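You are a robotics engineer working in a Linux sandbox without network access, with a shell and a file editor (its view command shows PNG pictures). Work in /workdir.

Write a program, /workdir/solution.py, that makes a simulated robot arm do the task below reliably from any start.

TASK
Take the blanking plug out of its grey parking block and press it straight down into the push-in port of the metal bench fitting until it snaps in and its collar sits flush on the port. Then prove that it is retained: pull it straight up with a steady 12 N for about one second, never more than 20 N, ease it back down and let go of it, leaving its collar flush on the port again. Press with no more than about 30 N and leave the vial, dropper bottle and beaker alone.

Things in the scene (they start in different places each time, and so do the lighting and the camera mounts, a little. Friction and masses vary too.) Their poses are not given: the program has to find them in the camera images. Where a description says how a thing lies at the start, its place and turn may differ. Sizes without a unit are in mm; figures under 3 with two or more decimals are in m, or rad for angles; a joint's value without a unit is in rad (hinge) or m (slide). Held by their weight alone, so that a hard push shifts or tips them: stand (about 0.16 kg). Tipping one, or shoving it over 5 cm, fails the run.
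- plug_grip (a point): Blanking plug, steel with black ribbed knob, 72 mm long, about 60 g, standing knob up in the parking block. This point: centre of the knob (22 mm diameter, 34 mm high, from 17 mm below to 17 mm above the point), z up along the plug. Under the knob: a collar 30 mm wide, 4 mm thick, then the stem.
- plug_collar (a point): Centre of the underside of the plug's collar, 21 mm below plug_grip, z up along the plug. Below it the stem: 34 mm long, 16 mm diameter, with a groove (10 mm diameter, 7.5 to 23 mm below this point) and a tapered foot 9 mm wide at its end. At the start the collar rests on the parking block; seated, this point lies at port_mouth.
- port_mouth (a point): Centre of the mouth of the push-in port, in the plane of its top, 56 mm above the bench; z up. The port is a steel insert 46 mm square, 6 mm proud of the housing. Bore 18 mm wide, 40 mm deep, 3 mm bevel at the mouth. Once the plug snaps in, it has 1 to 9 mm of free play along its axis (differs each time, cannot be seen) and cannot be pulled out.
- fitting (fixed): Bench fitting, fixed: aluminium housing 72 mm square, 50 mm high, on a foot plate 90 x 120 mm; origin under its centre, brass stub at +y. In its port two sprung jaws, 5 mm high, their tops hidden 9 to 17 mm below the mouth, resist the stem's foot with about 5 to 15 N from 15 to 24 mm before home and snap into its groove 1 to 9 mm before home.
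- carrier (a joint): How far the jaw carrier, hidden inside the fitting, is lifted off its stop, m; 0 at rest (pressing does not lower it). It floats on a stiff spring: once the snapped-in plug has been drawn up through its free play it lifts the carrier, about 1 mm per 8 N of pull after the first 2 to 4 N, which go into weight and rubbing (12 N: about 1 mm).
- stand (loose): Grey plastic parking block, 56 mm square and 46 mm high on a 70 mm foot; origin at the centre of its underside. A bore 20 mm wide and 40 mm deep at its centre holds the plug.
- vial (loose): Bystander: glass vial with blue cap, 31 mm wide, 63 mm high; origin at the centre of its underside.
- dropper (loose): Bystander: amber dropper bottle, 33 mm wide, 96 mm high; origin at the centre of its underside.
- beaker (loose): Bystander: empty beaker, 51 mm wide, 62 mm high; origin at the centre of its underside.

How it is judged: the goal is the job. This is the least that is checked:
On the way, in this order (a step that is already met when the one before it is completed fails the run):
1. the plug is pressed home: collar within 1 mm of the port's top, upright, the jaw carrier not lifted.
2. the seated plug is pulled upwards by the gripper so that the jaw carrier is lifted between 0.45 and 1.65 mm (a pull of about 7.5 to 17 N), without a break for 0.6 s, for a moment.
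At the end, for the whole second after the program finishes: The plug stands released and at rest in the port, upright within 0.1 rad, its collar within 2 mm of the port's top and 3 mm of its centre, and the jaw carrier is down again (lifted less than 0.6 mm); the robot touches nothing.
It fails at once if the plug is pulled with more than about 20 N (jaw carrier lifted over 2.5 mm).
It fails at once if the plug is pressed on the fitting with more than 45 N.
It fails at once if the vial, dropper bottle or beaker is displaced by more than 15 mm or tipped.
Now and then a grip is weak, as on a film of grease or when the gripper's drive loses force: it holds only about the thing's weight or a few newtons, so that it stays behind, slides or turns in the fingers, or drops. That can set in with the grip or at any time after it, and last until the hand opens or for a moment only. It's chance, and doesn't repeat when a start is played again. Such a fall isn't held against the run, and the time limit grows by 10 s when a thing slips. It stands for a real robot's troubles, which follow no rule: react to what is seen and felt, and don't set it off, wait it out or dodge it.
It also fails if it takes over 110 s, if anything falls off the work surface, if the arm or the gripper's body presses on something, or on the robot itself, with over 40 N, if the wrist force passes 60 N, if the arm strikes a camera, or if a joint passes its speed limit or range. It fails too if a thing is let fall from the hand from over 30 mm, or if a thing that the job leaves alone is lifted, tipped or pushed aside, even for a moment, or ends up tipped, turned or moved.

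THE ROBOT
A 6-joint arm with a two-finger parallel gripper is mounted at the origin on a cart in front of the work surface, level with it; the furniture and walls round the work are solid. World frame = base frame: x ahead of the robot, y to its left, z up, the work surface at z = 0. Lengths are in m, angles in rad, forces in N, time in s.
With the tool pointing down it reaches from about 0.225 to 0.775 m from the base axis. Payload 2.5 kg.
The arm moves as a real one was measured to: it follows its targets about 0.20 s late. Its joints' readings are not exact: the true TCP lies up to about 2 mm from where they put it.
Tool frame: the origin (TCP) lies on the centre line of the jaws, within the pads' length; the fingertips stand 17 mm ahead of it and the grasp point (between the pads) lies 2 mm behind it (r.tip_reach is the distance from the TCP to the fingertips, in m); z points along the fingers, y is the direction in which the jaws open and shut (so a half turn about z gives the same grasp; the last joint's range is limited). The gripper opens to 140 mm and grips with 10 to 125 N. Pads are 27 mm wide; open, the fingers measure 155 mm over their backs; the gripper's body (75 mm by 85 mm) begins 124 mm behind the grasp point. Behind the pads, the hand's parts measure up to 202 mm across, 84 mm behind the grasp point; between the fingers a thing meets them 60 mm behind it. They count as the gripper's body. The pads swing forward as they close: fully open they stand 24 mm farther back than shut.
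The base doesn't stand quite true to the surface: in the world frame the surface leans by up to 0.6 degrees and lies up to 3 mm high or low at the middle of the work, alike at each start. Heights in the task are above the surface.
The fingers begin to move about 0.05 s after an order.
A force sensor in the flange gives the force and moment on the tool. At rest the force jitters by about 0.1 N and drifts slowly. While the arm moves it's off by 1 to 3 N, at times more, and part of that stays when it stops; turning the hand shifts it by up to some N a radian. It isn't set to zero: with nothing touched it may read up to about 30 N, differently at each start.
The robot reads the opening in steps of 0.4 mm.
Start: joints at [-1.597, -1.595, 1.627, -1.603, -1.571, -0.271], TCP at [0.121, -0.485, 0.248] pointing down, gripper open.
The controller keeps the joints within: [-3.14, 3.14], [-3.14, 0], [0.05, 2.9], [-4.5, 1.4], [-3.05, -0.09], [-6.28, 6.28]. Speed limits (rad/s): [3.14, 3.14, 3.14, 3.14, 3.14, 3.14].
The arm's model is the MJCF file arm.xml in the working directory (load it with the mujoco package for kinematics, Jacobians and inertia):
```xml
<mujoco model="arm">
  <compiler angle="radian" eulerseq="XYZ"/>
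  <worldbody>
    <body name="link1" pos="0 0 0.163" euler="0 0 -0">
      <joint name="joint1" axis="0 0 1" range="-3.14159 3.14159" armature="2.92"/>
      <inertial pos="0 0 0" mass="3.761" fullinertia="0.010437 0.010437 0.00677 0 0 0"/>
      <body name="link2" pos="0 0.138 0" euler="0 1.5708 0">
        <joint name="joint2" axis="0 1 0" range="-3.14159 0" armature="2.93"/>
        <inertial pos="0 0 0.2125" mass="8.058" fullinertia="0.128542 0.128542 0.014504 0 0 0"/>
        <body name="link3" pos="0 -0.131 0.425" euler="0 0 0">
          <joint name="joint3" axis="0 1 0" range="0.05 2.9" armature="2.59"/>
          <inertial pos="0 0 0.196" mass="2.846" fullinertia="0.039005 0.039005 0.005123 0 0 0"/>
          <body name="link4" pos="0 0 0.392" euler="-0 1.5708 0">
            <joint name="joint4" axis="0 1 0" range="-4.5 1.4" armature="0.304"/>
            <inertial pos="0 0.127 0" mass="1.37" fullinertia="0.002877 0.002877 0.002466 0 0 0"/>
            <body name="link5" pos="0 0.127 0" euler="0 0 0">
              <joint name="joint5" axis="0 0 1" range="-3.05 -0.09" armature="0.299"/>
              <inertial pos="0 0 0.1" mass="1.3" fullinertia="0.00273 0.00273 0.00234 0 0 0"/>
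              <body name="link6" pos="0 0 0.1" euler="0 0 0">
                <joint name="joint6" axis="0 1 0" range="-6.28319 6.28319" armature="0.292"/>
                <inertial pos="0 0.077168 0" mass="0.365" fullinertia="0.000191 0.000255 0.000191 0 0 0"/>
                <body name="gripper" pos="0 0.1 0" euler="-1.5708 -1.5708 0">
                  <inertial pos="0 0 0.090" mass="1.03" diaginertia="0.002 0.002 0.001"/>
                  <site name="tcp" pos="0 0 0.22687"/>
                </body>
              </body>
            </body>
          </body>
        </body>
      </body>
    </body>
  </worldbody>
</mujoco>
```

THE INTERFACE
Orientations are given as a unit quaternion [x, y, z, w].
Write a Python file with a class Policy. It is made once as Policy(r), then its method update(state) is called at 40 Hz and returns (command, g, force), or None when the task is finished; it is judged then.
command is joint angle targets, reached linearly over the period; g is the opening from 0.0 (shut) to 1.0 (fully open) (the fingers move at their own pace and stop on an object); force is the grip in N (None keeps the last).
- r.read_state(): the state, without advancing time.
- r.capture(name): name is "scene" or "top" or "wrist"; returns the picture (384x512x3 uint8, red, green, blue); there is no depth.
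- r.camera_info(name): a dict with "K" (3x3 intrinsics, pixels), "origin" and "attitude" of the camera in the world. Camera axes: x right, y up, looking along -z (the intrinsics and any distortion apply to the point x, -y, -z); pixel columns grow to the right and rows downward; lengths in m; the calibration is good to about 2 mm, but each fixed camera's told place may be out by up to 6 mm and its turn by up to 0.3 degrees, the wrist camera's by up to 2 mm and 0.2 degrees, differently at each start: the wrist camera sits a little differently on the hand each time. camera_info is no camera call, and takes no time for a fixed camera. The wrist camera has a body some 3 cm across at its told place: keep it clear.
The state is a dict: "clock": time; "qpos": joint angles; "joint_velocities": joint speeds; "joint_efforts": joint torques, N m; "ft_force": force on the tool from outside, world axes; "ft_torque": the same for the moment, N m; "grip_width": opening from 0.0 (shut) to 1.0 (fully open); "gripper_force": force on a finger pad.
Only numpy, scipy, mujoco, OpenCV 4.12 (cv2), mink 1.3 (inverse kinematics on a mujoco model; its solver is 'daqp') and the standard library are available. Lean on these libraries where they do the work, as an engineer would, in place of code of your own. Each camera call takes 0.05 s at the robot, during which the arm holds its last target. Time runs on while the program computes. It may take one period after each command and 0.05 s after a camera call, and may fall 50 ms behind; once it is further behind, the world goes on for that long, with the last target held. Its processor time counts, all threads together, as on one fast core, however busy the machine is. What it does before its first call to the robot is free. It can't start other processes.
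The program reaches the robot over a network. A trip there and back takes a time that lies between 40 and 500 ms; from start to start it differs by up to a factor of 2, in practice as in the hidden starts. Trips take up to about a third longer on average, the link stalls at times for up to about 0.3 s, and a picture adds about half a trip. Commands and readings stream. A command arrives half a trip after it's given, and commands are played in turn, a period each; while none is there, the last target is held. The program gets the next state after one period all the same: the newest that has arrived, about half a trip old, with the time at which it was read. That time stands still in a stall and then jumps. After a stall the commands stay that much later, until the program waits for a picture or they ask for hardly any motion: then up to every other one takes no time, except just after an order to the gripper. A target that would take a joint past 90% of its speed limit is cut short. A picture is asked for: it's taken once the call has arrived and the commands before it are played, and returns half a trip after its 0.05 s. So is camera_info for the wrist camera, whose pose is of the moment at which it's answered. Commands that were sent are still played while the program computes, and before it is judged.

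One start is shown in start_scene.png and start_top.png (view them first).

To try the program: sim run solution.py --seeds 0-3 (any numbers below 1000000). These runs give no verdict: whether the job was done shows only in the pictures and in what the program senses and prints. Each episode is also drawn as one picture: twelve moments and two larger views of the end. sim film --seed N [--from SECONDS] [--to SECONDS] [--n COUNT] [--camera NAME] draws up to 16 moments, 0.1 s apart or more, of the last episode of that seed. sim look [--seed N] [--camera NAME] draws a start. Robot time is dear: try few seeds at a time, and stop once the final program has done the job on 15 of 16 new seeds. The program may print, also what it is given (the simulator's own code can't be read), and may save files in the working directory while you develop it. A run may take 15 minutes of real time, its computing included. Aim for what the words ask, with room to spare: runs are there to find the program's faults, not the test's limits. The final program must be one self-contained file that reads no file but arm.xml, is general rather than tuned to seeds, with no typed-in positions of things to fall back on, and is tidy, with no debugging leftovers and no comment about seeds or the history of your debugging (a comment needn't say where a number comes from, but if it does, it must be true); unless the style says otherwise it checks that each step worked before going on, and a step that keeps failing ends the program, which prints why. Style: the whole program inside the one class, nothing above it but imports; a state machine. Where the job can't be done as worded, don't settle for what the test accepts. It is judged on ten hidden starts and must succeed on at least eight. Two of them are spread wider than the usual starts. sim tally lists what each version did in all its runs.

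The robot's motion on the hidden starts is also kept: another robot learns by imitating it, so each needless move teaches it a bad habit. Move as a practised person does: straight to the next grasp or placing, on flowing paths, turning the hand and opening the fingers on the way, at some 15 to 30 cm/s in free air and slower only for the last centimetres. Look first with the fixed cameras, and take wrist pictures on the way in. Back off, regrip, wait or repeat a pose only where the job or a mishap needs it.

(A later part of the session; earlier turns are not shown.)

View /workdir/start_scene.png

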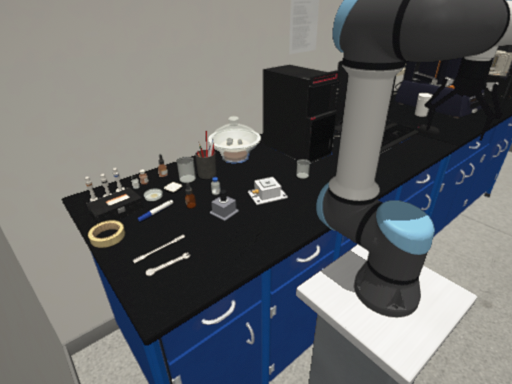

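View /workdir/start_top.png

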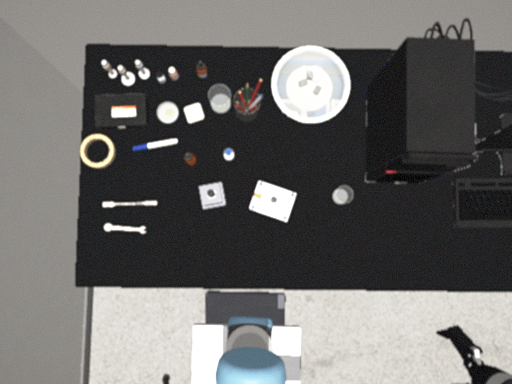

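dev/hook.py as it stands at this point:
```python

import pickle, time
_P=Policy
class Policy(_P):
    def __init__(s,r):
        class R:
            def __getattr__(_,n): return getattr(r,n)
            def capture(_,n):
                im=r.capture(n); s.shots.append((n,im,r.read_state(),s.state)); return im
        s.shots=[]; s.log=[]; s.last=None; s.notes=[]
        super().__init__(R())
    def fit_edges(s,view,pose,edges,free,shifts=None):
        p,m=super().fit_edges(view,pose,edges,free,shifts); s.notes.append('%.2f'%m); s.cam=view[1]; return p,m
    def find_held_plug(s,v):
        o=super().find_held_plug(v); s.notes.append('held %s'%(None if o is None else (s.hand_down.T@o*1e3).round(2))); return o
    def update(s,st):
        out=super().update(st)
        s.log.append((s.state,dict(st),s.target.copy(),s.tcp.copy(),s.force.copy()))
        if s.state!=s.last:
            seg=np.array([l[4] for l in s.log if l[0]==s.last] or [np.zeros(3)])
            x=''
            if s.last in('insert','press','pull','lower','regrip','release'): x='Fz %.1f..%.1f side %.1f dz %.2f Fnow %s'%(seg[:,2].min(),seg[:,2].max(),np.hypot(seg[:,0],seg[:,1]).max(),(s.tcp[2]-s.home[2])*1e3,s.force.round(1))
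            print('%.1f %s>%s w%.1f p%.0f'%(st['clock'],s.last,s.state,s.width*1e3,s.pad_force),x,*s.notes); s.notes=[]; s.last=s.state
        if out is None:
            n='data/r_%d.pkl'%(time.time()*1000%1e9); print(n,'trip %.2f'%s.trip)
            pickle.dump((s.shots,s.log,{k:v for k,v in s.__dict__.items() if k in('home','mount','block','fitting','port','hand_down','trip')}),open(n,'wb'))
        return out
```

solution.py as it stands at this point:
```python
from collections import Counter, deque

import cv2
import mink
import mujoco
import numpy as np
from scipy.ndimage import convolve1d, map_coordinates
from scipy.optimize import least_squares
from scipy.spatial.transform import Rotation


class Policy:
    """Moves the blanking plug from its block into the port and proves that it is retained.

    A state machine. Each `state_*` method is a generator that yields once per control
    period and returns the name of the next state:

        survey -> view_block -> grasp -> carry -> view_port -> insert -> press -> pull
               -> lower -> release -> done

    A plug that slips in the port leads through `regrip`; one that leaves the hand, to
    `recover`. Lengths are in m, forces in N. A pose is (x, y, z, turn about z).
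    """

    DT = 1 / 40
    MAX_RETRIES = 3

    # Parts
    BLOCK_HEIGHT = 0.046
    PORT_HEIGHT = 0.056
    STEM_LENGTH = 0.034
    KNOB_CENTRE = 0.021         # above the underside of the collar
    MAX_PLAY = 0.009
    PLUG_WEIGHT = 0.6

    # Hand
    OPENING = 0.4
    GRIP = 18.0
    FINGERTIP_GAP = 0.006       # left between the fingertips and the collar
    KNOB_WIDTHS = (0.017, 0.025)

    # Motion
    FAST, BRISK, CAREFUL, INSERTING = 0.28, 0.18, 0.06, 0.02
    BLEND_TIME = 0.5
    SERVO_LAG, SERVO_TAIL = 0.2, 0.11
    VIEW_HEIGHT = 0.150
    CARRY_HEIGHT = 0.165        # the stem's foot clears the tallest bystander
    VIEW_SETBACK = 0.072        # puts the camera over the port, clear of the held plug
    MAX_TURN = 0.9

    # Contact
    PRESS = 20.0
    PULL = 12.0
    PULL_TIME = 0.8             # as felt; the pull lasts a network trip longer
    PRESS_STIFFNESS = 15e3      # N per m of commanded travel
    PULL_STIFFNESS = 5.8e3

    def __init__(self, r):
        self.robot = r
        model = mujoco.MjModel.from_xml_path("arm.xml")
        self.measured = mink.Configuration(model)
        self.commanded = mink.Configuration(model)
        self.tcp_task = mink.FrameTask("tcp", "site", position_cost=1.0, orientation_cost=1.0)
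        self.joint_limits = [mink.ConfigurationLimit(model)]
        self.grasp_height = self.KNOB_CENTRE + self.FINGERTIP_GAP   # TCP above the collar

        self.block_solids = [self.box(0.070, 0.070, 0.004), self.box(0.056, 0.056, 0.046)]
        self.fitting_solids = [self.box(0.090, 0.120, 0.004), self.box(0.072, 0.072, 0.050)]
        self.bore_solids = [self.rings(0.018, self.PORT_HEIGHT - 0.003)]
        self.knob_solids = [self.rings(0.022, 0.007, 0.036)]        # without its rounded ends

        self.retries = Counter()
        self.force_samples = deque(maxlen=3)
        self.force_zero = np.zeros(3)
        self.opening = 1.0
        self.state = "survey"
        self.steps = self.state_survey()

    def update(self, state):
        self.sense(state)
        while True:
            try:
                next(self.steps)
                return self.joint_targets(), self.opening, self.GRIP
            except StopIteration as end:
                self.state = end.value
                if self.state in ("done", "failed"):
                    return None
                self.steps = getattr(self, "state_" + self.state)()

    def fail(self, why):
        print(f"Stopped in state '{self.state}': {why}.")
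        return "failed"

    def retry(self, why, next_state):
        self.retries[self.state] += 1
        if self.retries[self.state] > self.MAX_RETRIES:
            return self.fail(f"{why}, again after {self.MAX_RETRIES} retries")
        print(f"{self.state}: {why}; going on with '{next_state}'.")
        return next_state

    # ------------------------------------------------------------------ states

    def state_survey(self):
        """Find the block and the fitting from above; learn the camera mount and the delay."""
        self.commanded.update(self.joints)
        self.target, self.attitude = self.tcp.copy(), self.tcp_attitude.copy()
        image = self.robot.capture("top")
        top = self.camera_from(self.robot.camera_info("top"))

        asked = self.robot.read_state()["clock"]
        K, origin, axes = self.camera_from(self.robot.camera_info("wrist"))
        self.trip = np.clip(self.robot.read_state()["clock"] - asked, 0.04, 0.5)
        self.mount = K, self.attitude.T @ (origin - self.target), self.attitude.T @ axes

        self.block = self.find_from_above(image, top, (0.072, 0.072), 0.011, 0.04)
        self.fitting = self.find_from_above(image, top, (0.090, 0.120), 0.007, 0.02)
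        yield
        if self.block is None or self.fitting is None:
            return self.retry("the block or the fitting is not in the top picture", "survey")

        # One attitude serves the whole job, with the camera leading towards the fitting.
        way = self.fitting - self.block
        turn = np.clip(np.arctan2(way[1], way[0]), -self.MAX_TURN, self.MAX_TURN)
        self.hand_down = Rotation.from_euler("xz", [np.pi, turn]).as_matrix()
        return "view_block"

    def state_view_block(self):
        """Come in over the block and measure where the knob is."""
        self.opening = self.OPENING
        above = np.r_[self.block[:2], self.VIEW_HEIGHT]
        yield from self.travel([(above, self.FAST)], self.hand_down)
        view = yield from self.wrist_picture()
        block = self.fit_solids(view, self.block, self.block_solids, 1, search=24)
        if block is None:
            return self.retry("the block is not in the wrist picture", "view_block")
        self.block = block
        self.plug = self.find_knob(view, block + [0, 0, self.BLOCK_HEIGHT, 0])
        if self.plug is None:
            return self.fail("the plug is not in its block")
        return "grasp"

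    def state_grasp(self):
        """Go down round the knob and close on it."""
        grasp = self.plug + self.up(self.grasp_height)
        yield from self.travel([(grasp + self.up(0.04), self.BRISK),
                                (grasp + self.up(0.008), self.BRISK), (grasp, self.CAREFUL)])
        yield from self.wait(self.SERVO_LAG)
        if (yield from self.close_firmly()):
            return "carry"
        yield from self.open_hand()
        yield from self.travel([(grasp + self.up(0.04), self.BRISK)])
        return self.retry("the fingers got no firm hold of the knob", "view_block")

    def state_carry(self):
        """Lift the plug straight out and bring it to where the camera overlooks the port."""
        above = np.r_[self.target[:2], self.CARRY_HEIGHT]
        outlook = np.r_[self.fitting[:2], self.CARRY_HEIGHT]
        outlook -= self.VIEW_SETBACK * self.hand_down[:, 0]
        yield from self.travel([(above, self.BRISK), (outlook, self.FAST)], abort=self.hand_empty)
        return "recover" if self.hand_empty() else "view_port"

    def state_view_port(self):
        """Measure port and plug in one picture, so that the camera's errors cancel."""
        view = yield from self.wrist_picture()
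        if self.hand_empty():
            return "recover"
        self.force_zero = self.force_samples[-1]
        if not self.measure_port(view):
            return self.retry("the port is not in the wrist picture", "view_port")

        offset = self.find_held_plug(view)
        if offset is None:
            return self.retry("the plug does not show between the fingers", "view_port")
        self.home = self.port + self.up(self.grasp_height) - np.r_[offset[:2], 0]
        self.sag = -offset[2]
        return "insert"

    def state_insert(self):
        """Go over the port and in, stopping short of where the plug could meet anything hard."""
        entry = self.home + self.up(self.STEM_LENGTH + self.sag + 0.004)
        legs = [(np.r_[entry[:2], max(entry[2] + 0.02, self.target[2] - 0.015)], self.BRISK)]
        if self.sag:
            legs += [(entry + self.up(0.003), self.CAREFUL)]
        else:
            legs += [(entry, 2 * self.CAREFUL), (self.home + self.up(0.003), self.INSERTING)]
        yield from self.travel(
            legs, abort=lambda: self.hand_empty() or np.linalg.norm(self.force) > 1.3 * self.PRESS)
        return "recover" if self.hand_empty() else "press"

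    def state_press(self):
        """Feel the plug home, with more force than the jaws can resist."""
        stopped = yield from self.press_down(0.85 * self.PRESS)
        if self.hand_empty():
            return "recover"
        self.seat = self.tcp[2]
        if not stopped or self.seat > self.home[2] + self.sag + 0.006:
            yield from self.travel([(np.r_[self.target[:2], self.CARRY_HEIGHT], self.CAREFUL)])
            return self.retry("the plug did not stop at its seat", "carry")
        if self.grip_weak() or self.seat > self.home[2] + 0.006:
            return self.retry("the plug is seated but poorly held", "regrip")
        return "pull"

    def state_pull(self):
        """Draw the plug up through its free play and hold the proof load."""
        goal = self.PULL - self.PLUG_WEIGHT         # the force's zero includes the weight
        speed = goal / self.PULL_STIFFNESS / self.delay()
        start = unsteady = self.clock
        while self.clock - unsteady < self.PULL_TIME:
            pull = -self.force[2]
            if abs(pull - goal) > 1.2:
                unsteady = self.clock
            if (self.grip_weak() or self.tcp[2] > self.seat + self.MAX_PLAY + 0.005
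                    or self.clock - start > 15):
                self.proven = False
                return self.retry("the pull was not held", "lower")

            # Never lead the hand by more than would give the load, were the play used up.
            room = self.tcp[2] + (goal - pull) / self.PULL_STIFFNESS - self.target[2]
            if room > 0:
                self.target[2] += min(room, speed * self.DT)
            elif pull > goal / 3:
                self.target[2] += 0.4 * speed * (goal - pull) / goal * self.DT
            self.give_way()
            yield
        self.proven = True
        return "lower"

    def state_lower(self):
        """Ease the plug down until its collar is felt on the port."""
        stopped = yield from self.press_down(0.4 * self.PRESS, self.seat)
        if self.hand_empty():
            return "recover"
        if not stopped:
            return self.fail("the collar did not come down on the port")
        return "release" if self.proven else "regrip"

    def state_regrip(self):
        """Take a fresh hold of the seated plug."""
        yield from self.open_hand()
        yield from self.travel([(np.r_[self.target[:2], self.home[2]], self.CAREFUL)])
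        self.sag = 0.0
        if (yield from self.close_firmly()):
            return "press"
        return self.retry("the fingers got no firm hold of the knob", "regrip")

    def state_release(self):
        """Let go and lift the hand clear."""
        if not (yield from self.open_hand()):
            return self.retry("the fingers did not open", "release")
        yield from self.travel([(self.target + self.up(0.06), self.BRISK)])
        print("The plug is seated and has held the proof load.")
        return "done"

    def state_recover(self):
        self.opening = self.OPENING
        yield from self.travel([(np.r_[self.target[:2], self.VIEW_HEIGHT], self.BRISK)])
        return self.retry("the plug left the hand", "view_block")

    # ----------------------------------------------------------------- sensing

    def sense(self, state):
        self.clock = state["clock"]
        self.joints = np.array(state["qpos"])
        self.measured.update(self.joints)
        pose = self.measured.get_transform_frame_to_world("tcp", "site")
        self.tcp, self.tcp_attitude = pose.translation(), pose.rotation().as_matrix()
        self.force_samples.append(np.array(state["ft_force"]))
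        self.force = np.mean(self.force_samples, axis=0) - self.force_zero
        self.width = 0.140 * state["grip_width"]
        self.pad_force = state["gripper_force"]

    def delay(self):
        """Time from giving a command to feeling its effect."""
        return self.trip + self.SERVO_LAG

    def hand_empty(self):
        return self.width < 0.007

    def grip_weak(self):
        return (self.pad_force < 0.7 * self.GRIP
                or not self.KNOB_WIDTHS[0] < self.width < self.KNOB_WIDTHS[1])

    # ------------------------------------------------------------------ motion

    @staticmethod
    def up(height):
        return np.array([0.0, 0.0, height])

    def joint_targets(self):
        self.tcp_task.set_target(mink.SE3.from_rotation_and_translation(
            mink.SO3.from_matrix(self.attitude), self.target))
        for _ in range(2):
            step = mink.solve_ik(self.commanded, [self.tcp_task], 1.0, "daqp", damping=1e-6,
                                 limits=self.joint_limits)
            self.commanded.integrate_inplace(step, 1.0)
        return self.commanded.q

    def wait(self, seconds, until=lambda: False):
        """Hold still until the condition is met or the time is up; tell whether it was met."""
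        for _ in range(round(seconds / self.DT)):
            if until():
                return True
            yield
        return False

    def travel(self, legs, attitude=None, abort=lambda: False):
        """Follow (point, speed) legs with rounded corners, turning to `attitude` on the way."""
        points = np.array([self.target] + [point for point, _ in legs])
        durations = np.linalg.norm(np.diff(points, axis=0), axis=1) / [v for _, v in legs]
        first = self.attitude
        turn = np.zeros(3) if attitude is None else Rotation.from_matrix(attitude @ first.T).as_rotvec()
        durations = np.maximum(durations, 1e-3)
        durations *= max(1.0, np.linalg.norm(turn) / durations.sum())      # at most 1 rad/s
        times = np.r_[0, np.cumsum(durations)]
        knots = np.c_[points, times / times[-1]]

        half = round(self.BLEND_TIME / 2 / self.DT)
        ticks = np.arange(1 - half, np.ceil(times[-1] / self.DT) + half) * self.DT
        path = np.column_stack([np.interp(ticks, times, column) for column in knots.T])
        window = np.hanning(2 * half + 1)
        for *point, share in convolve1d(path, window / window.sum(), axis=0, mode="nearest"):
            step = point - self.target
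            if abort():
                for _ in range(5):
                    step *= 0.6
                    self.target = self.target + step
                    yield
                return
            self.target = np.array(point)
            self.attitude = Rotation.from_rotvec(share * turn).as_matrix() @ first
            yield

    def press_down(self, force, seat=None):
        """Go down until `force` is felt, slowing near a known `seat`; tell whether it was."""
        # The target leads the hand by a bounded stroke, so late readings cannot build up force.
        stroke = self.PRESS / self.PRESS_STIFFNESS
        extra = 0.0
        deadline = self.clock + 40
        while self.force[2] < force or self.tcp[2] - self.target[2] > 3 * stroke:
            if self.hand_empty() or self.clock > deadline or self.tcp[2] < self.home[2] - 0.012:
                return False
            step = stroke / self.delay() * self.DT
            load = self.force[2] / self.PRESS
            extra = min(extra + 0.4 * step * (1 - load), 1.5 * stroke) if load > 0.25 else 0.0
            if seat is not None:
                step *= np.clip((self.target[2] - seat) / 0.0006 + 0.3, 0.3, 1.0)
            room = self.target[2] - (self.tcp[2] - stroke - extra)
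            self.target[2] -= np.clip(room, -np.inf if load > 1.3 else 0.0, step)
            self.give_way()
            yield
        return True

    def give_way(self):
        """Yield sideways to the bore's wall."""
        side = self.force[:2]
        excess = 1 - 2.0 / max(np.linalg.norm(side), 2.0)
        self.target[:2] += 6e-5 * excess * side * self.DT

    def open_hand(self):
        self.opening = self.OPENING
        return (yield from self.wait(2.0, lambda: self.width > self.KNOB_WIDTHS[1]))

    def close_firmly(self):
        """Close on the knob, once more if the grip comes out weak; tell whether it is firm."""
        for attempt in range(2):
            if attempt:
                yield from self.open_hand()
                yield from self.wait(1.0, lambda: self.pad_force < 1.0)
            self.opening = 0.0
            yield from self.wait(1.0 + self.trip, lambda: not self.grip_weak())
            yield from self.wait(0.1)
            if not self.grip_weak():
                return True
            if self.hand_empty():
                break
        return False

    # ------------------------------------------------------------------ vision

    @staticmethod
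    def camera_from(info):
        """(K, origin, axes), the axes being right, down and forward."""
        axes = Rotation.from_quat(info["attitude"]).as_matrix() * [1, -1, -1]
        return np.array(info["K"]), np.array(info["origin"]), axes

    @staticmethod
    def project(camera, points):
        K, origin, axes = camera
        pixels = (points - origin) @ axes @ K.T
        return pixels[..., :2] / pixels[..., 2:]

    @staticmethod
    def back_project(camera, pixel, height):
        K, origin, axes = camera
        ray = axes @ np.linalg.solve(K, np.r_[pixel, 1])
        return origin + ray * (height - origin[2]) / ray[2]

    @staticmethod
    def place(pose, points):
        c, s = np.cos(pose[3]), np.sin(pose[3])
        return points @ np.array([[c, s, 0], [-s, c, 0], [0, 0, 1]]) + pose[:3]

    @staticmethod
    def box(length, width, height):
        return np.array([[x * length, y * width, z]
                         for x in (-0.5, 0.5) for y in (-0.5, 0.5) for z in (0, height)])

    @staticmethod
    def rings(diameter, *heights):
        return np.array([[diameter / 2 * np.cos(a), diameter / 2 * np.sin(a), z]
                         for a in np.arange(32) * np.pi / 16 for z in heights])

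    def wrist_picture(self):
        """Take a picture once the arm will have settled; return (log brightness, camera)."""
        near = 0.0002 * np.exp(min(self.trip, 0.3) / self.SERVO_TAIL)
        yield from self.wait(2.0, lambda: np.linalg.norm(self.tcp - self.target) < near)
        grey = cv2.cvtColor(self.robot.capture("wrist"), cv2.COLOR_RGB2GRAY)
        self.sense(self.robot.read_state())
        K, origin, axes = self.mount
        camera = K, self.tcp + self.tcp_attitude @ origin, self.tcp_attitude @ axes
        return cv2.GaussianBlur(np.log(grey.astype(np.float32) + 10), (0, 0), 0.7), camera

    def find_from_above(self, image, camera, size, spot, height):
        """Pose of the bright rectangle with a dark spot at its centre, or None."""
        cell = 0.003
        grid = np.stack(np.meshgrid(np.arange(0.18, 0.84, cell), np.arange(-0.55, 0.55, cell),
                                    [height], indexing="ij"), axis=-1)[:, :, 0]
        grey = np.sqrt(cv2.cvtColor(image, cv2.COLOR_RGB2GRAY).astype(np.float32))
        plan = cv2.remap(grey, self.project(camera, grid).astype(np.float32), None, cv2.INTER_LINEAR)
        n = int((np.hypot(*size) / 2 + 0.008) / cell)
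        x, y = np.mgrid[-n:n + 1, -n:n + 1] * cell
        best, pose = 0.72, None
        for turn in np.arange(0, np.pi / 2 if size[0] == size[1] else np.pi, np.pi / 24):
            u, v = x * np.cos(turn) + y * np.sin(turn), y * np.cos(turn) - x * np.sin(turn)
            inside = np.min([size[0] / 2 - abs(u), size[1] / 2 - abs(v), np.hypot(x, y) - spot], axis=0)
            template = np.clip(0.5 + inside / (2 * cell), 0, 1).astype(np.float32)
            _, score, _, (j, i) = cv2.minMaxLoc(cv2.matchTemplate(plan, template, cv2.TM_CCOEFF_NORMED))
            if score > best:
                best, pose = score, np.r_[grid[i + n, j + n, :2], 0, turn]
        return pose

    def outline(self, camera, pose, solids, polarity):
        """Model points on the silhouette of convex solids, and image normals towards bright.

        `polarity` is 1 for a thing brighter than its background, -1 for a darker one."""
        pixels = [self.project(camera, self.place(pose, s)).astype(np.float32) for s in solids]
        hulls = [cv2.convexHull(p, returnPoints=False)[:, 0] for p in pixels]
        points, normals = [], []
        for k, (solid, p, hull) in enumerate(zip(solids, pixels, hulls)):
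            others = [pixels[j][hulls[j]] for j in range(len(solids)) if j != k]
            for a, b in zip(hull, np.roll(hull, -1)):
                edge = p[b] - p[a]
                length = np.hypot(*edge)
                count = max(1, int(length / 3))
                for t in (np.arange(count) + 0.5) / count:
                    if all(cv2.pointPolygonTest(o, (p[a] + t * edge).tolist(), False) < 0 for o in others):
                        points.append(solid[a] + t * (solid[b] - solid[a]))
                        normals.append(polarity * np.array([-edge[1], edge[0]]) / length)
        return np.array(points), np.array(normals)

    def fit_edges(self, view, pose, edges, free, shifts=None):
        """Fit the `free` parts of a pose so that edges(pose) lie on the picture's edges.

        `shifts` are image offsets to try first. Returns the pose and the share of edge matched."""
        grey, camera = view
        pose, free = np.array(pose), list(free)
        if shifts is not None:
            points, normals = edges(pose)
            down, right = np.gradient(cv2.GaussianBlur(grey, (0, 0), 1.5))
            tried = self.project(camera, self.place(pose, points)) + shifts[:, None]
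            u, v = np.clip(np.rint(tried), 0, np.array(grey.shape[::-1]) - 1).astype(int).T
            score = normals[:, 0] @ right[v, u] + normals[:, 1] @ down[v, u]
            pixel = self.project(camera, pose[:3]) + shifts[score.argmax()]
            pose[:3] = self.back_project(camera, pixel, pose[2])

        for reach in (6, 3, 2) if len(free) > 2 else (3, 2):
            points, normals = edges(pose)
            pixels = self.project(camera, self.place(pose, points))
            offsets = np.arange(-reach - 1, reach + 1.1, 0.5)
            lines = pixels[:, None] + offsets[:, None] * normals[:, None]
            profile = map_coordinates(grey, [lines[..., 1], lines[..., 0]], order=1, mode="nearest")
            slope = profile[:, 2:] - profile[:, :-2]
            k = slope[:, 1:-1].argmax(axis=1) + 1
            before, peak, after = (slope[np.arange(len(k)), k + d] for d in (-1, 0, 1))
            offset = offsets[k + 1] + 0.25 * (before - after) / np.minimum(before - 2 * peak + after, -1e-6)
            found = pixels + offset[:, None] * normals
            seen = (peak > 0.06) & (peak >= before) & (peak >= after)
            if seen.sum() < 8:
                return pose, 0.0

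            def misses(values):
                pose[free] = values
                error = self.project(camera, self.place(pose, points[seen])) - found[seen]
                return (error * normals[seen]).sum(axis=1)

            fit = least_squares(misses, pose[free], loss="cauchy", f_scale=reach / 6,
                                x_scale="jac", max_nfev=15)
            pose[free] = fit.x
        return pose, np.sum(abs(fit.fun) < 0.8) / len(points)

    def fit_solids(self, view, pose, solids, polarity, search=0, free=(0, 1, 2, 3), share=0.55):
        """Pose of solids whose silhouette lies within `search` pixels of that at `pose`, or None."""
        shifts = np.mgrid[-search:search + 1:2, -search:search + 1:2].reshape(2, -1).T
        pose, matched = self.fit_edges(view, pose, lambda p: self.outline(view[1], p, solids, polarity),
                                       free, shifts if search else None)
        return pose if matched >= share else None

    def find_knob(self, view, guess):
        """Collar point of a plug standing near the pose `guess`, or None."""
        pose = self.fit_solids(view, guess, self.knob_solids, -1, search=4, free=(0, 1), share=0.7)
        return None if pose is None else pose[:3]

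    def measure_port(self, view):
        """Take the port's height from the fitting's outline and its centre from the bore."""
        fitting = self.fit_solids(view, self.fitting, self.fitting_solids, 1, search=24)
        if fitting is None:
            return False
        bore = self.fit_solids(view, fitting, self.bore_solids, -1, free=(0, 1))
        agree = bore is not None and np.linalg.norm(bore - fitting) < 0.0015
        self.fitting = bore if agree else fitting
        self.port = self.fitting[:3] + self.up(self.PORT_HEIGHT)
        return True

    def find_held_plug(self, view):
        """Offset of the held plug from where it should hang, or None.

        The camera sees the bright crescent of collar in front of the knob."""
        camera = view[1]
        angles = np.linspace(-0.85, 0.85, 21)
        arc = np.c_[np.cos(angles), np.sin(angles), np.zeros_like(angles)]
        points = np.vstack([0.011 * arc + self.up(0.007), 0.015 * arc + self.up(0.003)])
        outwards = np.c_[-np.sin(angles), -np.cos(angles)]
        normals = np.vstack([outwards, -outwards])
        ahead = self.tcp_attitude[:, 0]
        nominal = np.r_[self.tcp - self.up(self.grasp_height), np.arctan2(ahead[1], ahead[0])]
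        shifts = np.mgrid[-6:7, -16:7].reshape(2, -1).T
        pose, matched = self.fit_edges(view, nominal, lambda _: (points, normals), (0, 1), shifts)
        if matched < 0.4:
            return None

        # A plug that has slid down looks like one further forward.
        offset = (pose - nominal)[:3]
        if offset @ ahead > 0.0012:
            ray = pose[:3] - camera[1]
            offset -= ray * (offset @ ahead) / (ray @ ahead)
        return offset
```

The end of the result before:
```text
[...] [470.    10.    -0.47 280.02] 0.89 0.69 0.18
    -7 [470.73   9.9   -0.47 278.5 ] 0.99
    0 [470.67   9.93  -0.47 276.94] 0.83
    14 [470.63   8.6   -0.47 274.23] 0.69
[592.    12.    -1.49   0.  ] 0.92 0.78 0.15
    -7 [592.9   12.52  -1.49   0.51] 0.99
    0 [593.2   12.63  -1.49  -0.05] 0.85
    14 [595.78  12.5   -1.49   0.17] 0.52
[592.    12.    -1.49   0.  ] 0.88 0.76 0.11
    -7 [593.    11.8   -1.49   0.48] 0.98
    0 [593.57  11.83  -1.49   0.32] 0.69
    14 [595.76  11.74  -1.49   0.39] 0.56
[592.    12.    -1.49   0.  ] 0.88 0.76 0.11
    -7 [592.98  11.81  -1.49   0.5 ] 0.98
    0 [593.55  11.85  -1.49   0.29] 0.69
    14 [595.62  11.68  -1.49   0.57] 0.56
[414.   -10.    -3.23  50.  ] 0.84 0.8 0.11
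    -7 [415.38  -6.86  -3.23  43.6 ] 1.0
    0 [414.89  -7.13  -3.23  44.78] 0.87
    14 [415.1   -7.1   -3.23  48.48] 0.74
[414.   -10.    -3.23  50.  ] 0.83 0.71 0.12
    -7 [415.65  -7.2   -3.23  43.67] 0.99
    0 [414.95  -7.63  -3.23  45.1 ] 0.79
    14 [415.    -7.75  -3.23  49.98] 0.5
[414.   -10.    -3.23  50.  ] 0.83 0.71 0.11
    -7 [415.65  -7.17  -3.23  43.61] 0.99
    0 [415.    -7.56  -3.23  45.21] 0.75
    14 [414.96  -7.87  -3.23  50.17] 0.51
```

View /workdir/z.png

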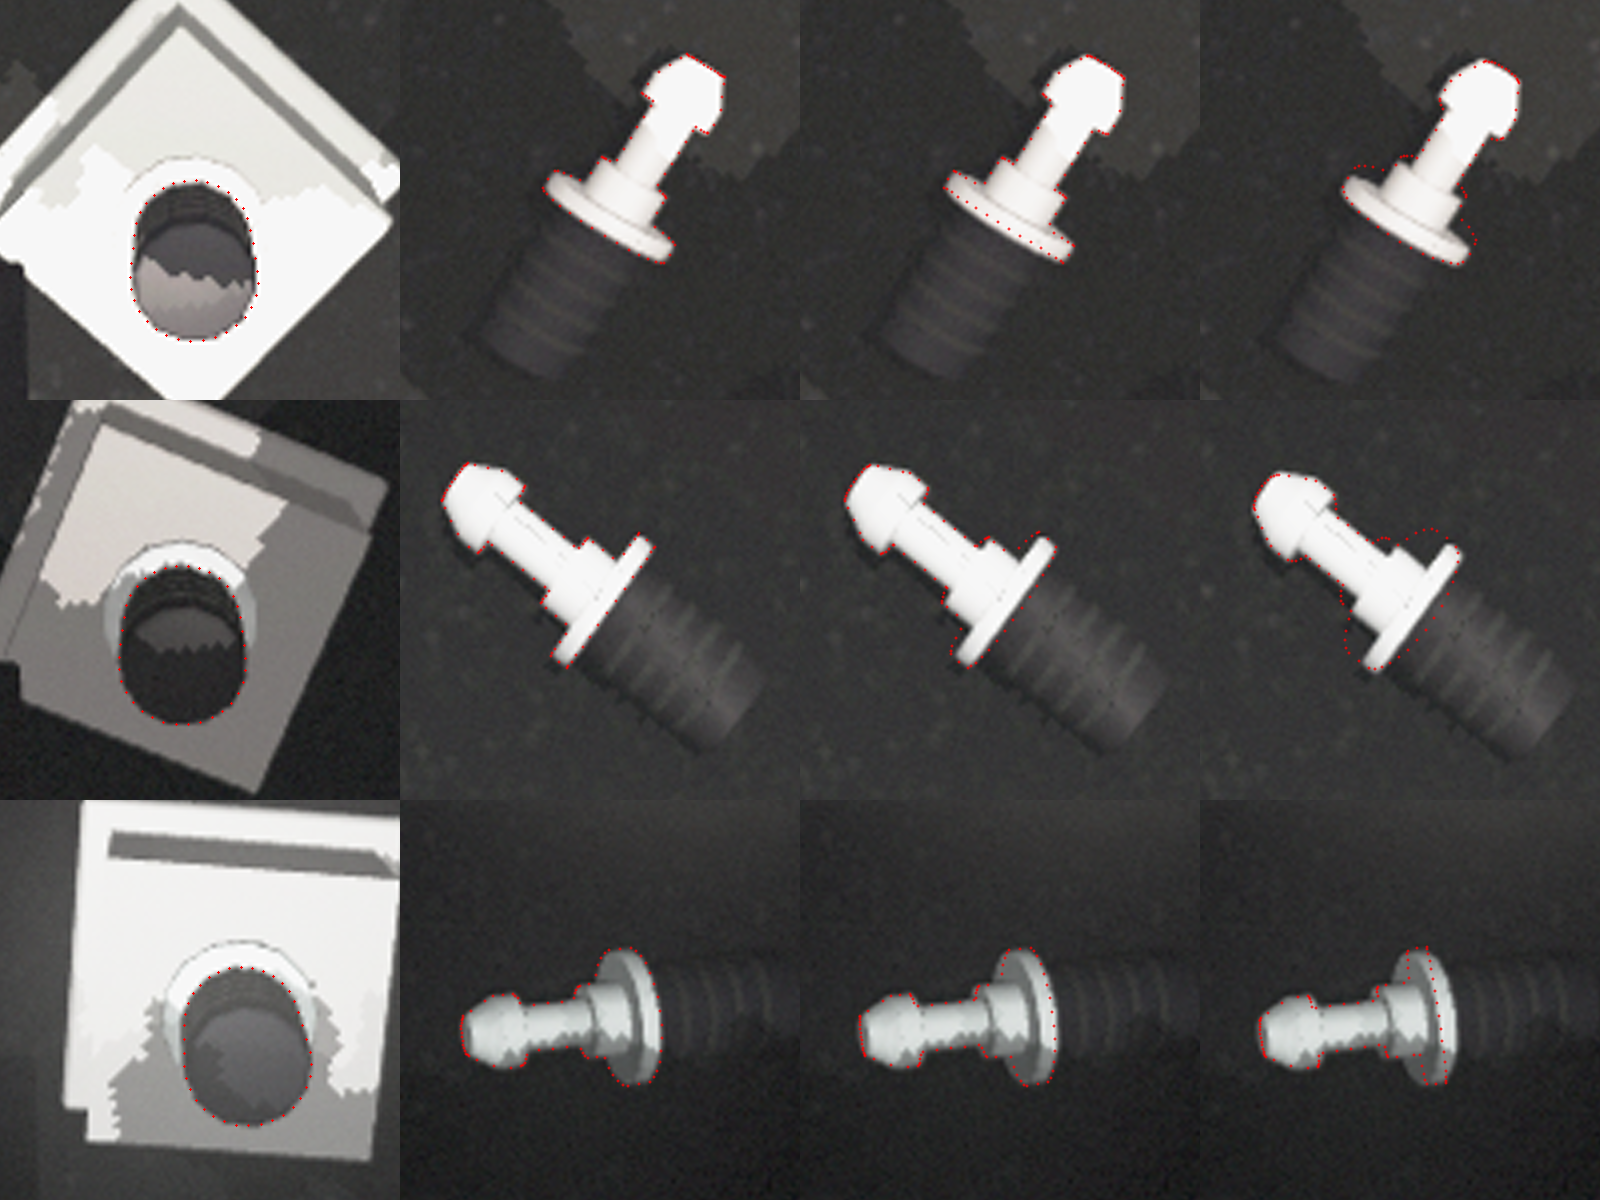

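```bash
cd /workdir; python - <<'E'
s=open('solution.py').read()
def rep(a,b,n=1):
    global s
    assert s.count(a)==n,(a,s.count(a))
    s=s.replace(a,b)
def between(a,b,new):
    global s
    i=s.index(a); j=s.index(b,i); s=s[:i]+new+s[j:]
between("    A plug that slips in the port","    DT =",'''    A plug that slips in the port is taken again in `regrip`. One that leaves the hand is
    looked for in `recover`, `search_port` and `search_bench`; from the bench it goes to the
    port by `pick_up` and `stand_up`.

    Lengths are in m, forces in N. A thing's pose is (x, y, z, turn about z); the hand's
    attitude is (turn about z, tilt from pointing down).
    """

''')
rep("    PLUG_WEIGHT = 0.6\n","    PLUG_WEIGHT = 0.6\n    LYING_PITCH = 0.117         # of a plug resting on its collar's rim and its knob's end\n")
rep("    OPENING = 0.4\n","    OPENING, NARROW_OPENING = 0.4, 0.28\n")
rep("    KNOB_WIDTHS = (0.017, 0.025)\n","    KNOB_WIDTHS = (0.017, 0.025)\n    PAD_WIDTH = 0.027\n    WRIST_LENGTH = 0.327        # from the TCP back to the axis of joint 5\n")
rep("    VIEW_HEIGHT = 0.150\n","    VIEW_HEIGHT, SEARCH_HEIGHT = 0.150, 0.280\n")
between("        self.knob_solids =","        self.retries =",'''        self.knob_solids = [self.rings(0.0213, 0.007, 0.036)]       # within its ribs and rounding
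        steel = [self.rings(0.030, 0, 0.004), self.rings(0.016, -0.0075, 0),
                 self.rings(0.010, -0.023, -0.0075),
                 np.vstack([self.rings(0.016, -0.023, -0.027), self.rings(0.009, -0.034)])]
        lay_down = Rotation.from_euler("y", -np.pi / 2 - self.LYING_PITCH)      # foot towards +x
        self.lying_solids = [lay_down.apply(part) + self.up(0.0154) for part in steel]

''')
rep("        self.opening = 1.0\n","        self.opening = 1.0\n        self.disturbed = False      # whether the plug may have left its block\n")
rep("        self.target, self.attitude = self.tcp.copy(), self.tcp_attitude.copy()\n",
    "        self.target = self.tcp.copy()\n        self.attitude = np.array([np.arctan2(self.tcp_axes[1, 0], self.tcp_axes[0, 0]), 0.0])\n")
rep("self.attitude.T @ (origin - self.target), self.attitude.T @ axes","self.tcp_axes.T @ (origin - self.tcp), self.tcp_axes.T @ axes")
s=s.replace("tcp_attitude","tcp_axes")
between("        self.block = self.find_from_above","        yield\n",'''        self.block = self.find_plate(image, top, (0.072, 0.072), 0.011, 0.04)
        self.fitting = self.find_plate(image, top, (0.090, 0.120), 0.007, 0.02)
''')
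rep('''self.hand_down = Rotation.from_euler("xz", [np.pi, turn]).as_matrix()''','''self.hand_down = np.array([turn, 0.0])''')
between("        self.plug = self.find_knob","    def state_grasp",'''        parked = block + [0, 0, self.BLOCK_HEIGHT, 0]
        plug = self.fit_solids(view, parked, self.knob_solids, -1, search=4, free=(0, 1), share=0.7)
        if plug is None and self.disturbed:
            return "search_port"
        self.plug = (parked if plug is None else plug)[:3]      # glare can hide the knob's outline
        return "grasp"

''')
between("        grasp = self.plug + self","    def state_carry",'''        self.disturbed = True
        if (yield from self.take_hold(self.plug + self.up(self.grasp_height))):
            return "carry"
        return self.retry("the fingers got no firm hold of the knob", "view_block")

''')
between("        outlook = np.r_[self.fitting","        return \"recover\" if",'''        yield from self.travel([(above, self.BRISK), (self.outlook(), self.FAST)],
                               abort=self.hand_empty)
''')
rep("        self.force_zero = self.force_samples[-1]\n","        self.zero_force()\n")
between("        offset = self.find_held_plug","        self.home = self.port",'''        offset = self.find_held_plug(view)
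        if offset is None:
            offset = -self.up(0.028)        # allow for its hanging by the knob's very top
''')
rep("        self.sag = -offset[2]\n","        self.sag = -offset[2]               # how much sooner than `home` it may be seated\n")
rep("self.up(0.003), self.INSERTING","self.up(0.0025), self.INSERTING")
rep("        if self.sag:\n","        if self.sag > 0:\n")
between("        self.seat = self.tcp[2]\n","    def state_pull",'''        if not stopped:
            return self.fail("the plug met no seat")
        self.seat = self.tcp[2]
        if self.seat > self.home[2] + self.sag + 0.025:
            return self.retry("the plug is stuck at the mouth",
                              "stand_up" if self.attitude[1] else "carry")
        if self.grip_weak():
            return self.retry("the grip has gone weak", "regrip")
        return "pull"

''')
between("    def state_recover","    # ----------------------------------------------------------------- sensing",'''    def state_recover(self):
        """The plug has left the hand: rise clear and choose where to look first."""
        at_block = np.linalg.norm(self.tcp[:2] - self.block[:2]) < 0.04
        self.lost_at = self.tcp[:2].copy()
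        if self.target[2] < self.VIEW_HEIGHT:
            yield from self.travel([(np.r_[self.target[:2], self.VIEW_HEIGHT], self.BRISK)])
        self.opening = self.OPENING
        return self.retry("the plug left the hand", "view_block" if at_block else "search_port")

    def state_search_port(self):
        """Measure the port and, if the plug has dropped into it, take hold of it there."""
        yield from self.travel([(self.outlook(), self.FAST)], self.hand_down)
        view = yield from self.wrist_picture()
        if not self.measure_port(view):
            return self.retry("the port is not in the wrist picture", "search_port")
        on_jaws = self.port + self.up(0.020)
        plug = self.fit_solids(view, np.r_[on_jaws, 0], self.knob_solids, -1, search=24,
                               free=(0, 1), share=0.5)
        if plug is None:
            return "search_bench"

        # Closing the jaws along the way it leans sets it upright.
        lean = plug[:2] - on_jaws[:2]
        turn = self.attitude[0]
        if np.linalg.norm(lean) > 0.002:
            turn += (np.arctan2(lean[1], lean[0]) - turn) % np.pi - np.pi / 2
        yield from self.travel([(np.r_[self.port[:2], self.CARRY_HEIGHT], self.BRISK)], (turn, 0.0))
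        yield from self.settle()
        self.zero_force()
        if not (yield from self.take_hold(on_jaws + self.up(self.grasp_height + 0.003))):
            return self.retry("the fingers got no firm hold of the knob", "search_port")
        self.home, self.sag = self.port + self.up(self.grasp_height), 0.010
        return "press"

    def state_search_bench(self):
        """Look over the bench from higher up for the plug lying on its side."""
        self.opening = 1.0
        for spot in (self.lost_at, self.fitting[:2], self.block[:2]):
            yield from self.travel([(np.r_[spot, self.SEARCH_HEIGHT], self.FAST)], self.hand_down)
            view = yield from self.wrist_picture()
            self.lying = self.find_lying_plug(view)
            if self.lying is not None:
                if not self.room_for_fingers(view, self.lying):
                    return self.fail("the fallen plug lies too close to something to be picked up")
                return "pick_up"
        return self.fail("the fallen plug is not to be seen lying flat on the bench")

    def state_pick_up(self):
        """Take the lying plug by its knob, the hand leaning back over the knob's end."""
        heading = np.r_[np.cos(self.lying[3]), np.sin(self.lying[3]), 0]
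        collar = self.lying[:3] + self.up(0.0154)
        for tilt in (0.7, 0.5):
            # The pads' corners stay 4 mm clear of the bench and of the collar.
            below = self.robot.tip_reach * np.cos(tilt) + self.PAD_WIDTH / 2 * np.sin(tilt)
            ahead = self.robot.tip_reach * np.sin(tilt) + self.PAD_WIDTH / 2 * np.cos(tilt)
            grasp = self.lying[:3] + self.up(below + 0.004) - heading * (ahead + 0.008)
            wrist = grasp - heading * self.WRIST_LENGTH * np.sin(tilt)
            if 0.25 < np.hypot(*wrist[:2]) < 0.76:
                break
        else:
            return self.fail("the arm cannot reach the fallen plug from its knob's end")

        self.opening = self.NARROW_OPENING
        turn = self.hand_down[0] + (self.lying[3] - self.hand_down[0]) % (2 * np.pi) - np.pi
        yield from self.travel([(np.r_[grasp[:2], self.CARRY_HEIGHT], self.BRISK)], (turn, -tilt))
        if not (yield from self.take_hold(grasp)):
            yield from self.travel([(np.r_[grasp[:2], self.CARRY_HEIGHT], self.BRISK)])
            return self.retry("the fingers got no firm hold of the knob", "search_bench")
        self.collar_in_hand = self.axes(self.attitude).T @ (collar - grasp)
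        self.upright_tilt = np.pi / 2 + self.LYING_PITCH - tilt
        return "stand_up"

    def state_stand_up(self):
        """Tilt the hand until the plug is upright and bring it over the port."""
        attitude = np.arctan2(self.port[1], self.port[0]) - 1.2, self.upright_tilt
        self.home = self.port - self.axes(attitude) @ self.collar_in_hand
        self.sag = 0.003
        yield from self.travel([(np.r_[self.target[:2], self.CARRY_HEIGHT], self.BRISK)],
                               abort=self.hand_empty)
        yield from self.travel([(np.r_[self.home[:2], self.CARRY_HEIGHT], self.BRISK)], attitude,
                               abort=self.hand_empty)
        yield from self.settle()
        self.zero_force()
        return "recover" if self.hand_empty() else "insert"

''')
rep("    def delay(self):",'''    def zero_force(self):
        self.force_zero = self.force_samples[-1]
        self.force_samples.clear()
        self.force = np.zeros(3)

    def delay(self):''')
rep("    def joint_targets(self):",'''    @staticmethod
    def axes(attitude):
        turn, tilt = attitude
        return Rotation.from_euler("yxz", [tilt, np.pi, turn]).as_matrix()

    def outlook(self):
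        """Where the TCP is when the camera is over the port."""
        ahead = self.axes(self.hand_down)[:, 0]
        return np.r_[self.fitting[:2], self.CARRY_HEIGHT] - self.VIEW_SETBACK * ahead

    def joint_targets(self):''')
rep("from_matrix(self.attitude)","from_matrix(self.axes(self.attitude))")
rep("    def travel(self",'''    def settle(self):
        """Wait until the arm, which is further on than its readings, has come to rest."""
        near = 0.0002 * np.exp(min(self.trip, 0.3) / self.SERVO_TAIL)
        yield from self.wait(2.0, lambda: np.linalg.norm(self.tcp - self.target) < near)

    def travel(self''')
between("        first = self.attitude\n","        durations = np.maximum",'''        first = self.attitude
        turn = np.zeros(2) if attitude is None else attitude - first
''')
rep("Rotation.from_rotvec(share * turn).as_matrix() @ first","first + share * turn")
rep("        while self.force[2] < force or self.tcp[2] - self.target[2] > 3 * stroke:\n",
"        while (self.force[2] < force or np.hypot(*self.force[:2]) > 8.0\n               or self.tcp[2] - self.target[2] > 3 * stroke):\n")
rep("self.clock + 40","self.clock + 50")
between("    def open_hand","    def close_firmly",'''    def open_hand(self):
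        self.opening = self.NARROW_OPENING
        return (yield from self.wait(2.0, lambda: self.width > self.KNOB_WIDTHS[1]))

    def take_hold(self, grasp):
        """Go down to `grasp` and close; without a firm hold, open and rise again."""
        yield from self.travel([(grasp + self.up(0.035), self.BRISK),
                                (grasp + self.up(0.008), self.BRISK), (grasp, self.CAREFUL)])
        yield from self.wait(self.SERVO_LAG)
        if (yield from self.close_firmly()):
            return True
        yield from self.open_hand()
        yield from self.travel([(grasp + self.up(0.045), self.BRISK)])
        return False

''')
rep("                yield from self.wait(1.0, lambda: self.pad_force < 1.0)\n","")
between('''        """Take a picture once''','''        grey = cv2.cvtColor(self.robot''','''        """Take a picture at rest; return the view as (log brightness, camera)."""
        yield from self.settle()
''')
between("    def find_from_above","    def outline",'''    def match_plan(self, image, camera, height, cell, inside, radius, turns):
        """Match a bright shape on a plane; return its best (score, pose) places, best first.

        inside(x, y) is how far a point lies within the shape, in the shape's own frame."""
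        grid = np.stack(np.meshgrid(np.arange(0.18, 0.84, cell), np.arange(-0.5, 0.5, cell),
                                    [height], indexing="ij"), axis=-1)[:, :, 0]
        pixels = self.project(camera, grid).astype(np.float32)
        plan = cv2.remap(image, pixels, None, cv2.INTER_LINEAR, borderMode=cv2.BORDER_REFLECT)
        n = int(radius / cell)
        x, y = np.mgrid[-n:n + 1, -n:n + 1] * cell
        scores = []
        for turn in turns:
            depth = inside(x * np.cos(turn) + y * np.sin(turn), y * np.cos(turn) - x * np.sin(turn))
            template = np.clip(0.5 + depth / (2 * cell), 0, 1).astype(np.float32)
            scores.append(cv2.matchTemplate(plan, template, cv2.TM_CCOEFF_NORMED))
        in_picture = np.all((pixels > 0) & (pixels < image.shape[::-1]), axis=-1)
        best = np.max(scores, axis=0) * in_picture[n:-n, n:-n]
        places = []
        for _ in range(5):
            _, score, _, (j, i) = cv2.minMaxLoc(best)
            turn = turns[np.argmax([s[i, j] for s in scores])]
            places.append((score, np.r_[grid[i + n, j + n, :2], 0, turn]))
            cv2.circle(best, (j, i), n // 2, 0, -1)
        return places

    def find_plate(self, image, camera, size, spot, height):
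        """Pose of the bright rectangle with a dark spot at its centre, or None."""
        def inside(x, y):
            return np.min([size[0] / 2 - abs(x), size[1] / 2 - abs(y), np.hypot(x, y) - spot], axis=0)

        grey = np.sqrt(cv2.cvtColor(image, cv2.COLOR_RGB2GRAY).astype(np.float32))
        turns = np.arange(0, np.pi / 2 if size[0] == size[1] else np.pi, np.pi / 24)
        radius = np.hypot(*size) / 2 + 0.008
        score, pose = self.match_plan(grey, camera, height, 0.003, inside, radius, turns)[0]
        return pose if score > 0.7 else None

''')
between("    def find_knob","    def measure_port","")
s+='''
    def find_lying_plug(self, view):
        """Pose of the fallen plug, on the bench under its collar with x towards its foot, or None."""
        def inside(x, y):
            collar = np.minimum(0.003 - abs(x + 0.001), 0.015 - abs(y))
            stem = np.minimum(0.017 - abs(x - 0.016), 0.007 - abs(y))
            return np.maximum(collar, stem)

        turns = np.arange(36) * np.pi / 18
        for _, guess in self.match_plan(*view, 0.012, 0.002, inside, 0.042, turns):
            guess[2] = (self.block[2] + self.fitting[2]) / 2
            pose = self.fit_solids(view, guess, self.lying_solids, 1, free=(0, 1, 3), share=0.8)
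            if pose is not None:
                return pose
        return None

    def room_for_fingers(self, view, lying):
        """Whether the bench is bare on both sides of a lying plug's knob."""
        grey, camera = view
        spots = np.array([[x, side * y, 0.008] for x in np.linspace(-0.045, -0.012, 10)
                          for y in (0.017, 0.022, 0.027) for side in (-1, 1)])
        pixels = self.project(camera, self.place(lying, spots))
        brightness = map_coordinates(grey, pixels.T[::-1], order=1, mode="nearest")
        return np.mean(brightness > np.median(grey) + 0.8) < 0.1
'''
rep("        self.disturbed = True\n","        self.disturbed = True\n        self.lost_at = self.plug[:2]\n")
open('solution.py','w').write(s)
E
sed -i 's/s.hand_down.T@o/s.axes(s.hand_down).T@o/' dev/hook.py
cat > dev/v8.py <<'E'
# offline: vision on saved pictures, and the kinematics of the pick-up
import sys; sys.path[:0]=['.','dev']
import pickle,glob,cv2,numpy as np,time,types
from solution import Policy
np.set_printoptions(precision=2,suppress=True,linewidth=170)
P=Policy(types.SimpleNamespace(tip_reach=.017))
for f in sorted(glob.glob('data/r_*')):
    sh,log,v=pickle.load(open(f,'rb')); P.block,P.fitting=v['block'],v['fitting']; o=[]
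    for n,im,st,state in sh[1:]:
        P.sense(st); K,org,ax=v['mount']; cam=(K,P.tcp+P.tcp_axes@org,P.tcp_axes@ax)
        view=cv2.GaussianBlur(np.log(cv2.cvtColor(im,7).astype('f4')+10),(0,0),.7),cam
        if state=='view_block': o.append(round(P.fit_edges(view,v['block']+[0,0,.046,0],lambda p:P.outline(cam,p,P.knob_solids,-1),(0,1))[1],2))
        if state=='view_port': o.append(('inport',P.fit_solids(view,np.r_[v['port']+[0,0,.02],0],P.knob_solids,-1,24,(0,1),.5)))
        t=time.time(); l=P.find_lying_plug(view); o.append(None if l is None else (l,P.room_for_fingers(view,l),round(time.time()-t,2)))
    print(o)
rng=np.random.default_rng(0); q0=np.array([-1.597,-1.595,1.627,-1.603,-1.571,-0.271]); P.trip=.3; P.state='x'
def run(g,Q):
    try:
        while True:
            next(g); Q.append(P.joint_targets().copy()); P.commanded.update(); P.tcp=P.commanded.get_transform_frame_to_world('tcp','site').translation(); E.append(np.linalg.norm(P.tcp-P.target))
    except StopIteration as e: return e.value
for k in range(24):
    P.commanded.update(q0); P.target=np.array([0.1212,-0.4851,0.2482]); P.attitude=np.array([-1.326,0]); P.hand_down=np.array([-.9,0]); P.width=.021; P.pad_force=19; P.force_samples.append(np.zeros(3)); E=[]
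    P.lying=np.r_[rng.uniform(.38,.6),rng.uniform(-.15,.2),0,k*np.pi/12]; P.port=np.r_[rng.uniform(.37,.6),rng.uniform(-.22,.05),.056]
    Q=[]; run(P.travel([(np.r_[P.lying[:2],.28],.28)],P.hand_down),Q); Q=[]; E=[]
    r=run(P.state_pick_up(),Q)
    if r=='stand_up': run(P.state_stand_up(),Q); run(P.travel([(P.home,.1)]),Q); Q=np.array(Q); print(P.lying,'err %.1f v %.2f'%(max(E)*1e3,abs(np.diff(Q,axis=0)).max()*40),Q.min(0),Q.max(0),'w1z %.2f'%P.commanded.data.body('link4').xpos[2])
E
python dev/v8.py
```

```text
[np.float64(0.89), None, ('inport', None), None]
[np.float64(0.92), None, ('inport', None), None]
[np.float64(0.95), None, ('inport', None), None]
[np.float64(0.97), None, ('inport', None), None]
[np.float64(0.95), None, ('inport', None), None]
[np.float64(1.0), None, (array([ 0.47,  0.01, -0.  ,  4.86]), np.True_, 0.39), (array([ 0.47,  0.01, -0.  ,  4.86]), np.True_, 0.36), (array([ 0.47,  0.01, -0.  ,  4.86]), np.True_, 0.38)]
[np.float64(0.97), None, (array([ 0.59,  0.01, -0.  ,  0.01]), np.True_, 0.39), (array([ 0.59,  0.01, -0.  ,  0.01]), np.True_, 0.37), (array([ 0.59,  0.01, -0.  ,  0.01]), np.True_, 0.44)]
[np.float64(0.84), None, (array([ 0.42, -0.01, -0.  ,  0.76]), np.True_, 0.41), (array([ 0.42, -0.01, -0.  ,  0.76]), np.True_, 0.41), (array([ 0.42, -0.01, -0.  ,  0.76]), np.True_, 0.41)]
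[ 0.52 -0.06  0.    0.  ] err 0.0 v 1.32 [-0.75 -1.99  1.48 -3.35 -2.56  0.53] [-0.16 -1.39  2.71 -1.48 -1.05  2.58] w1z 0.26
[0.56 0.17 0.   0.26] err 0.0 v 1.44 [-0.2  -1.77  1.32 -3.43 -2.56  0.96] [ 0.26 -1.25  2.54 -1.5  -1.15  2.87] w1z 0.25
[0.5  0.18 0.   0.52] err 0.0 v 1.33 [-0.31 -1.96  1.47 -3.28 -2.55  0.99] [ 0.09 -1.1   2.68 -1.51 -1.06  2.48] w1z 0.25
[ 0.57 -0.14  0.    0.79] err 0.0 v 0.94 [-0.93 -1.5   1.28 -2.61 -2.55  0.43] [-0.04 -1.16  2.1  -1.4  -0.88  1.5 ] w1z 0.25
[0.57 0.04 0.   1.05] err 0.0 v 0.93 [-0.64 -1.57  1.35 -2.56 -2.56  0.73] [ 0.11 -1.34  2.31 -1.46 -0.88  1.55] w1z 0.26
[ 0.39 -0.11  0.    1.31] err 0.0 v 0.97 [-1.1  -1.84  1.72 -2.61 -2.55  0.29] [ 0.21 -1.23  2.14 -1.32 -1.12  1.43] w1z 0.25
[ 0.52 -0.02  0.    1.57] err 0.0 v 0.98 [-0.7  -1.56  1.47 -2.6  -2.55  0.61] [ 0.33 -1.1   1.96 -1.36 -1.05  1.36] w1z 0.25
[0.53 0.08 0.   1.83] err 0.0 v 1.03 [-0.47 -1.51  1.43 -2.61 -2.55  0.7 ] [ 0.07 -1.12  2.11 -1.32 -1.07  1.41] w1z 0.25
[0.41 0.1  0.   2.09] err 0.0 v 1.03 [-0.45 -1.79  1.7  -2.6  -2.56  0.48] [ 0.03 -1.26  2.18 -1.25 -1.2   1.45] w1z 0.25
[0.49 0.16 0.   2.36] err 0.0 v 1.00 [-0.23 -1.56  1.34 -2.6  -2.55  0.45] [ 0.06 -1.03  1.96 -1.15 -1.22  1.36] w1z 0.25
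[ 0.51 -0.04  0.    2.62] err 0.0 v 1.12 [-0.44 -1.62  1.01 -2.6  -2.55  0.09] [ 0.05 -0.86  2.15 -0.94 -1.47  1.43] w1z 0.25
[0.47 0.16 0.   2.88] err 0.0 v 1.05 [-0.14 -1.8   1.13 -2.53 -2.56  0.16] [ 0.24 -0.92  2.36 -1.   -1.39  1.56] w1z 0.26
[0.4  0.14 0.   3.14] err 0.0 v 1.06 [-0.23 -1.78  1.32 -2.61 -2.55  0.01] [ 0.02 -1.03  2.08 -1.05 -1.45  1.38] w1z 0.25
[ 0.57 -0.13  0.    3.4 ] err 0.0 v 1.63 [-0.5  -1.71  0.92 -2.8  -2.76 -0.49] [ 0.01 -0.85  2.3  -1.15 -1.55  1.62] w1z 0.21
[0.48 0.13 0.   3.67] err 0.0 v 1.09 [-0.33 -1.84  1.02 -2.58 -2.56 -0.28] [ 0.16 -0.86  2.28 -0.98 -1.49  1.5 ] w1z 0.26
[ 0.47 -0.08  0.    3.93] err 0.0 v 1.70 [-0.46 -2.01  1.34 -2.53 -2.56 -0.72] [ 0.23 -1.05  2.43 -1.23 -1.55  1.62] w1z 0.27
[0.45 0.09 0.   4.19] err 0.0 v 1.56 [-0.14 -1.97  1.37 -2.53 -2.56 -0.65] [ 0.46 -1.07  2.4  -1.21 -1.52  1.58] w1z 0.26
[ 0.46 -0.11  0.    4.45] err 0.0 v 1.56 [-0.53 -1.83  1.45 -2.71 -2.55 -1.27] [ 0.36 -1.24  2.3  -1.33 -1.5   1.44] w1z 0.25
[0.48 0.18 0.   4.71] err 0.0 v 1.28 [-0.22 -1.85  1.23 -2.65 -2.56 -0.93] [ 0.52 -1.06  2.31 -1.2  -1.51  1.46] w1z 0.25
[0.52 0.2  0.   4.97] err 0.0 v 1.20 [-0.19 -1.65  1.12 -2.72 -2.55 -1.21] [ 0.54 -1.07  2.15 -1.19 -1.51  1.36] w1z 0.25
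[0.55 0.02 0.   5.24] err 0.0 v 1.56 [-0.31 -1.84  1.25 -2.77 -2.56 -1.96] [ 0.3  -1.24  2.35 -1.3  -1.44  1.47] w1z 0.26
[0.47 0.11 0.   5.5 ] err 0.0 v 1.49 [-0.25 -1.99  1.55 -2.89 -2.55  0.84] [ 0.41 -1.21  2.39 -1.51 -1.28  4.24] w1z 0.25
[0.41 0.11 0.   5.76] err 0.0 v 1.57 [-0.35 -2.27  1.55 -3.2  -2.55  0.83] [ 0.39 -1.13  2.68 -1.48 -1.23  3.92] w1z 0.25
[0.38 0.15 0.   6.02] err 0.0 v 1.62 [-0.26 -2.33  1.56 -3.36 -2.55  0.95] [ 0.42 -1.11  2.77 -1.48 -1.22  3.7 ] w1z 0.25
```

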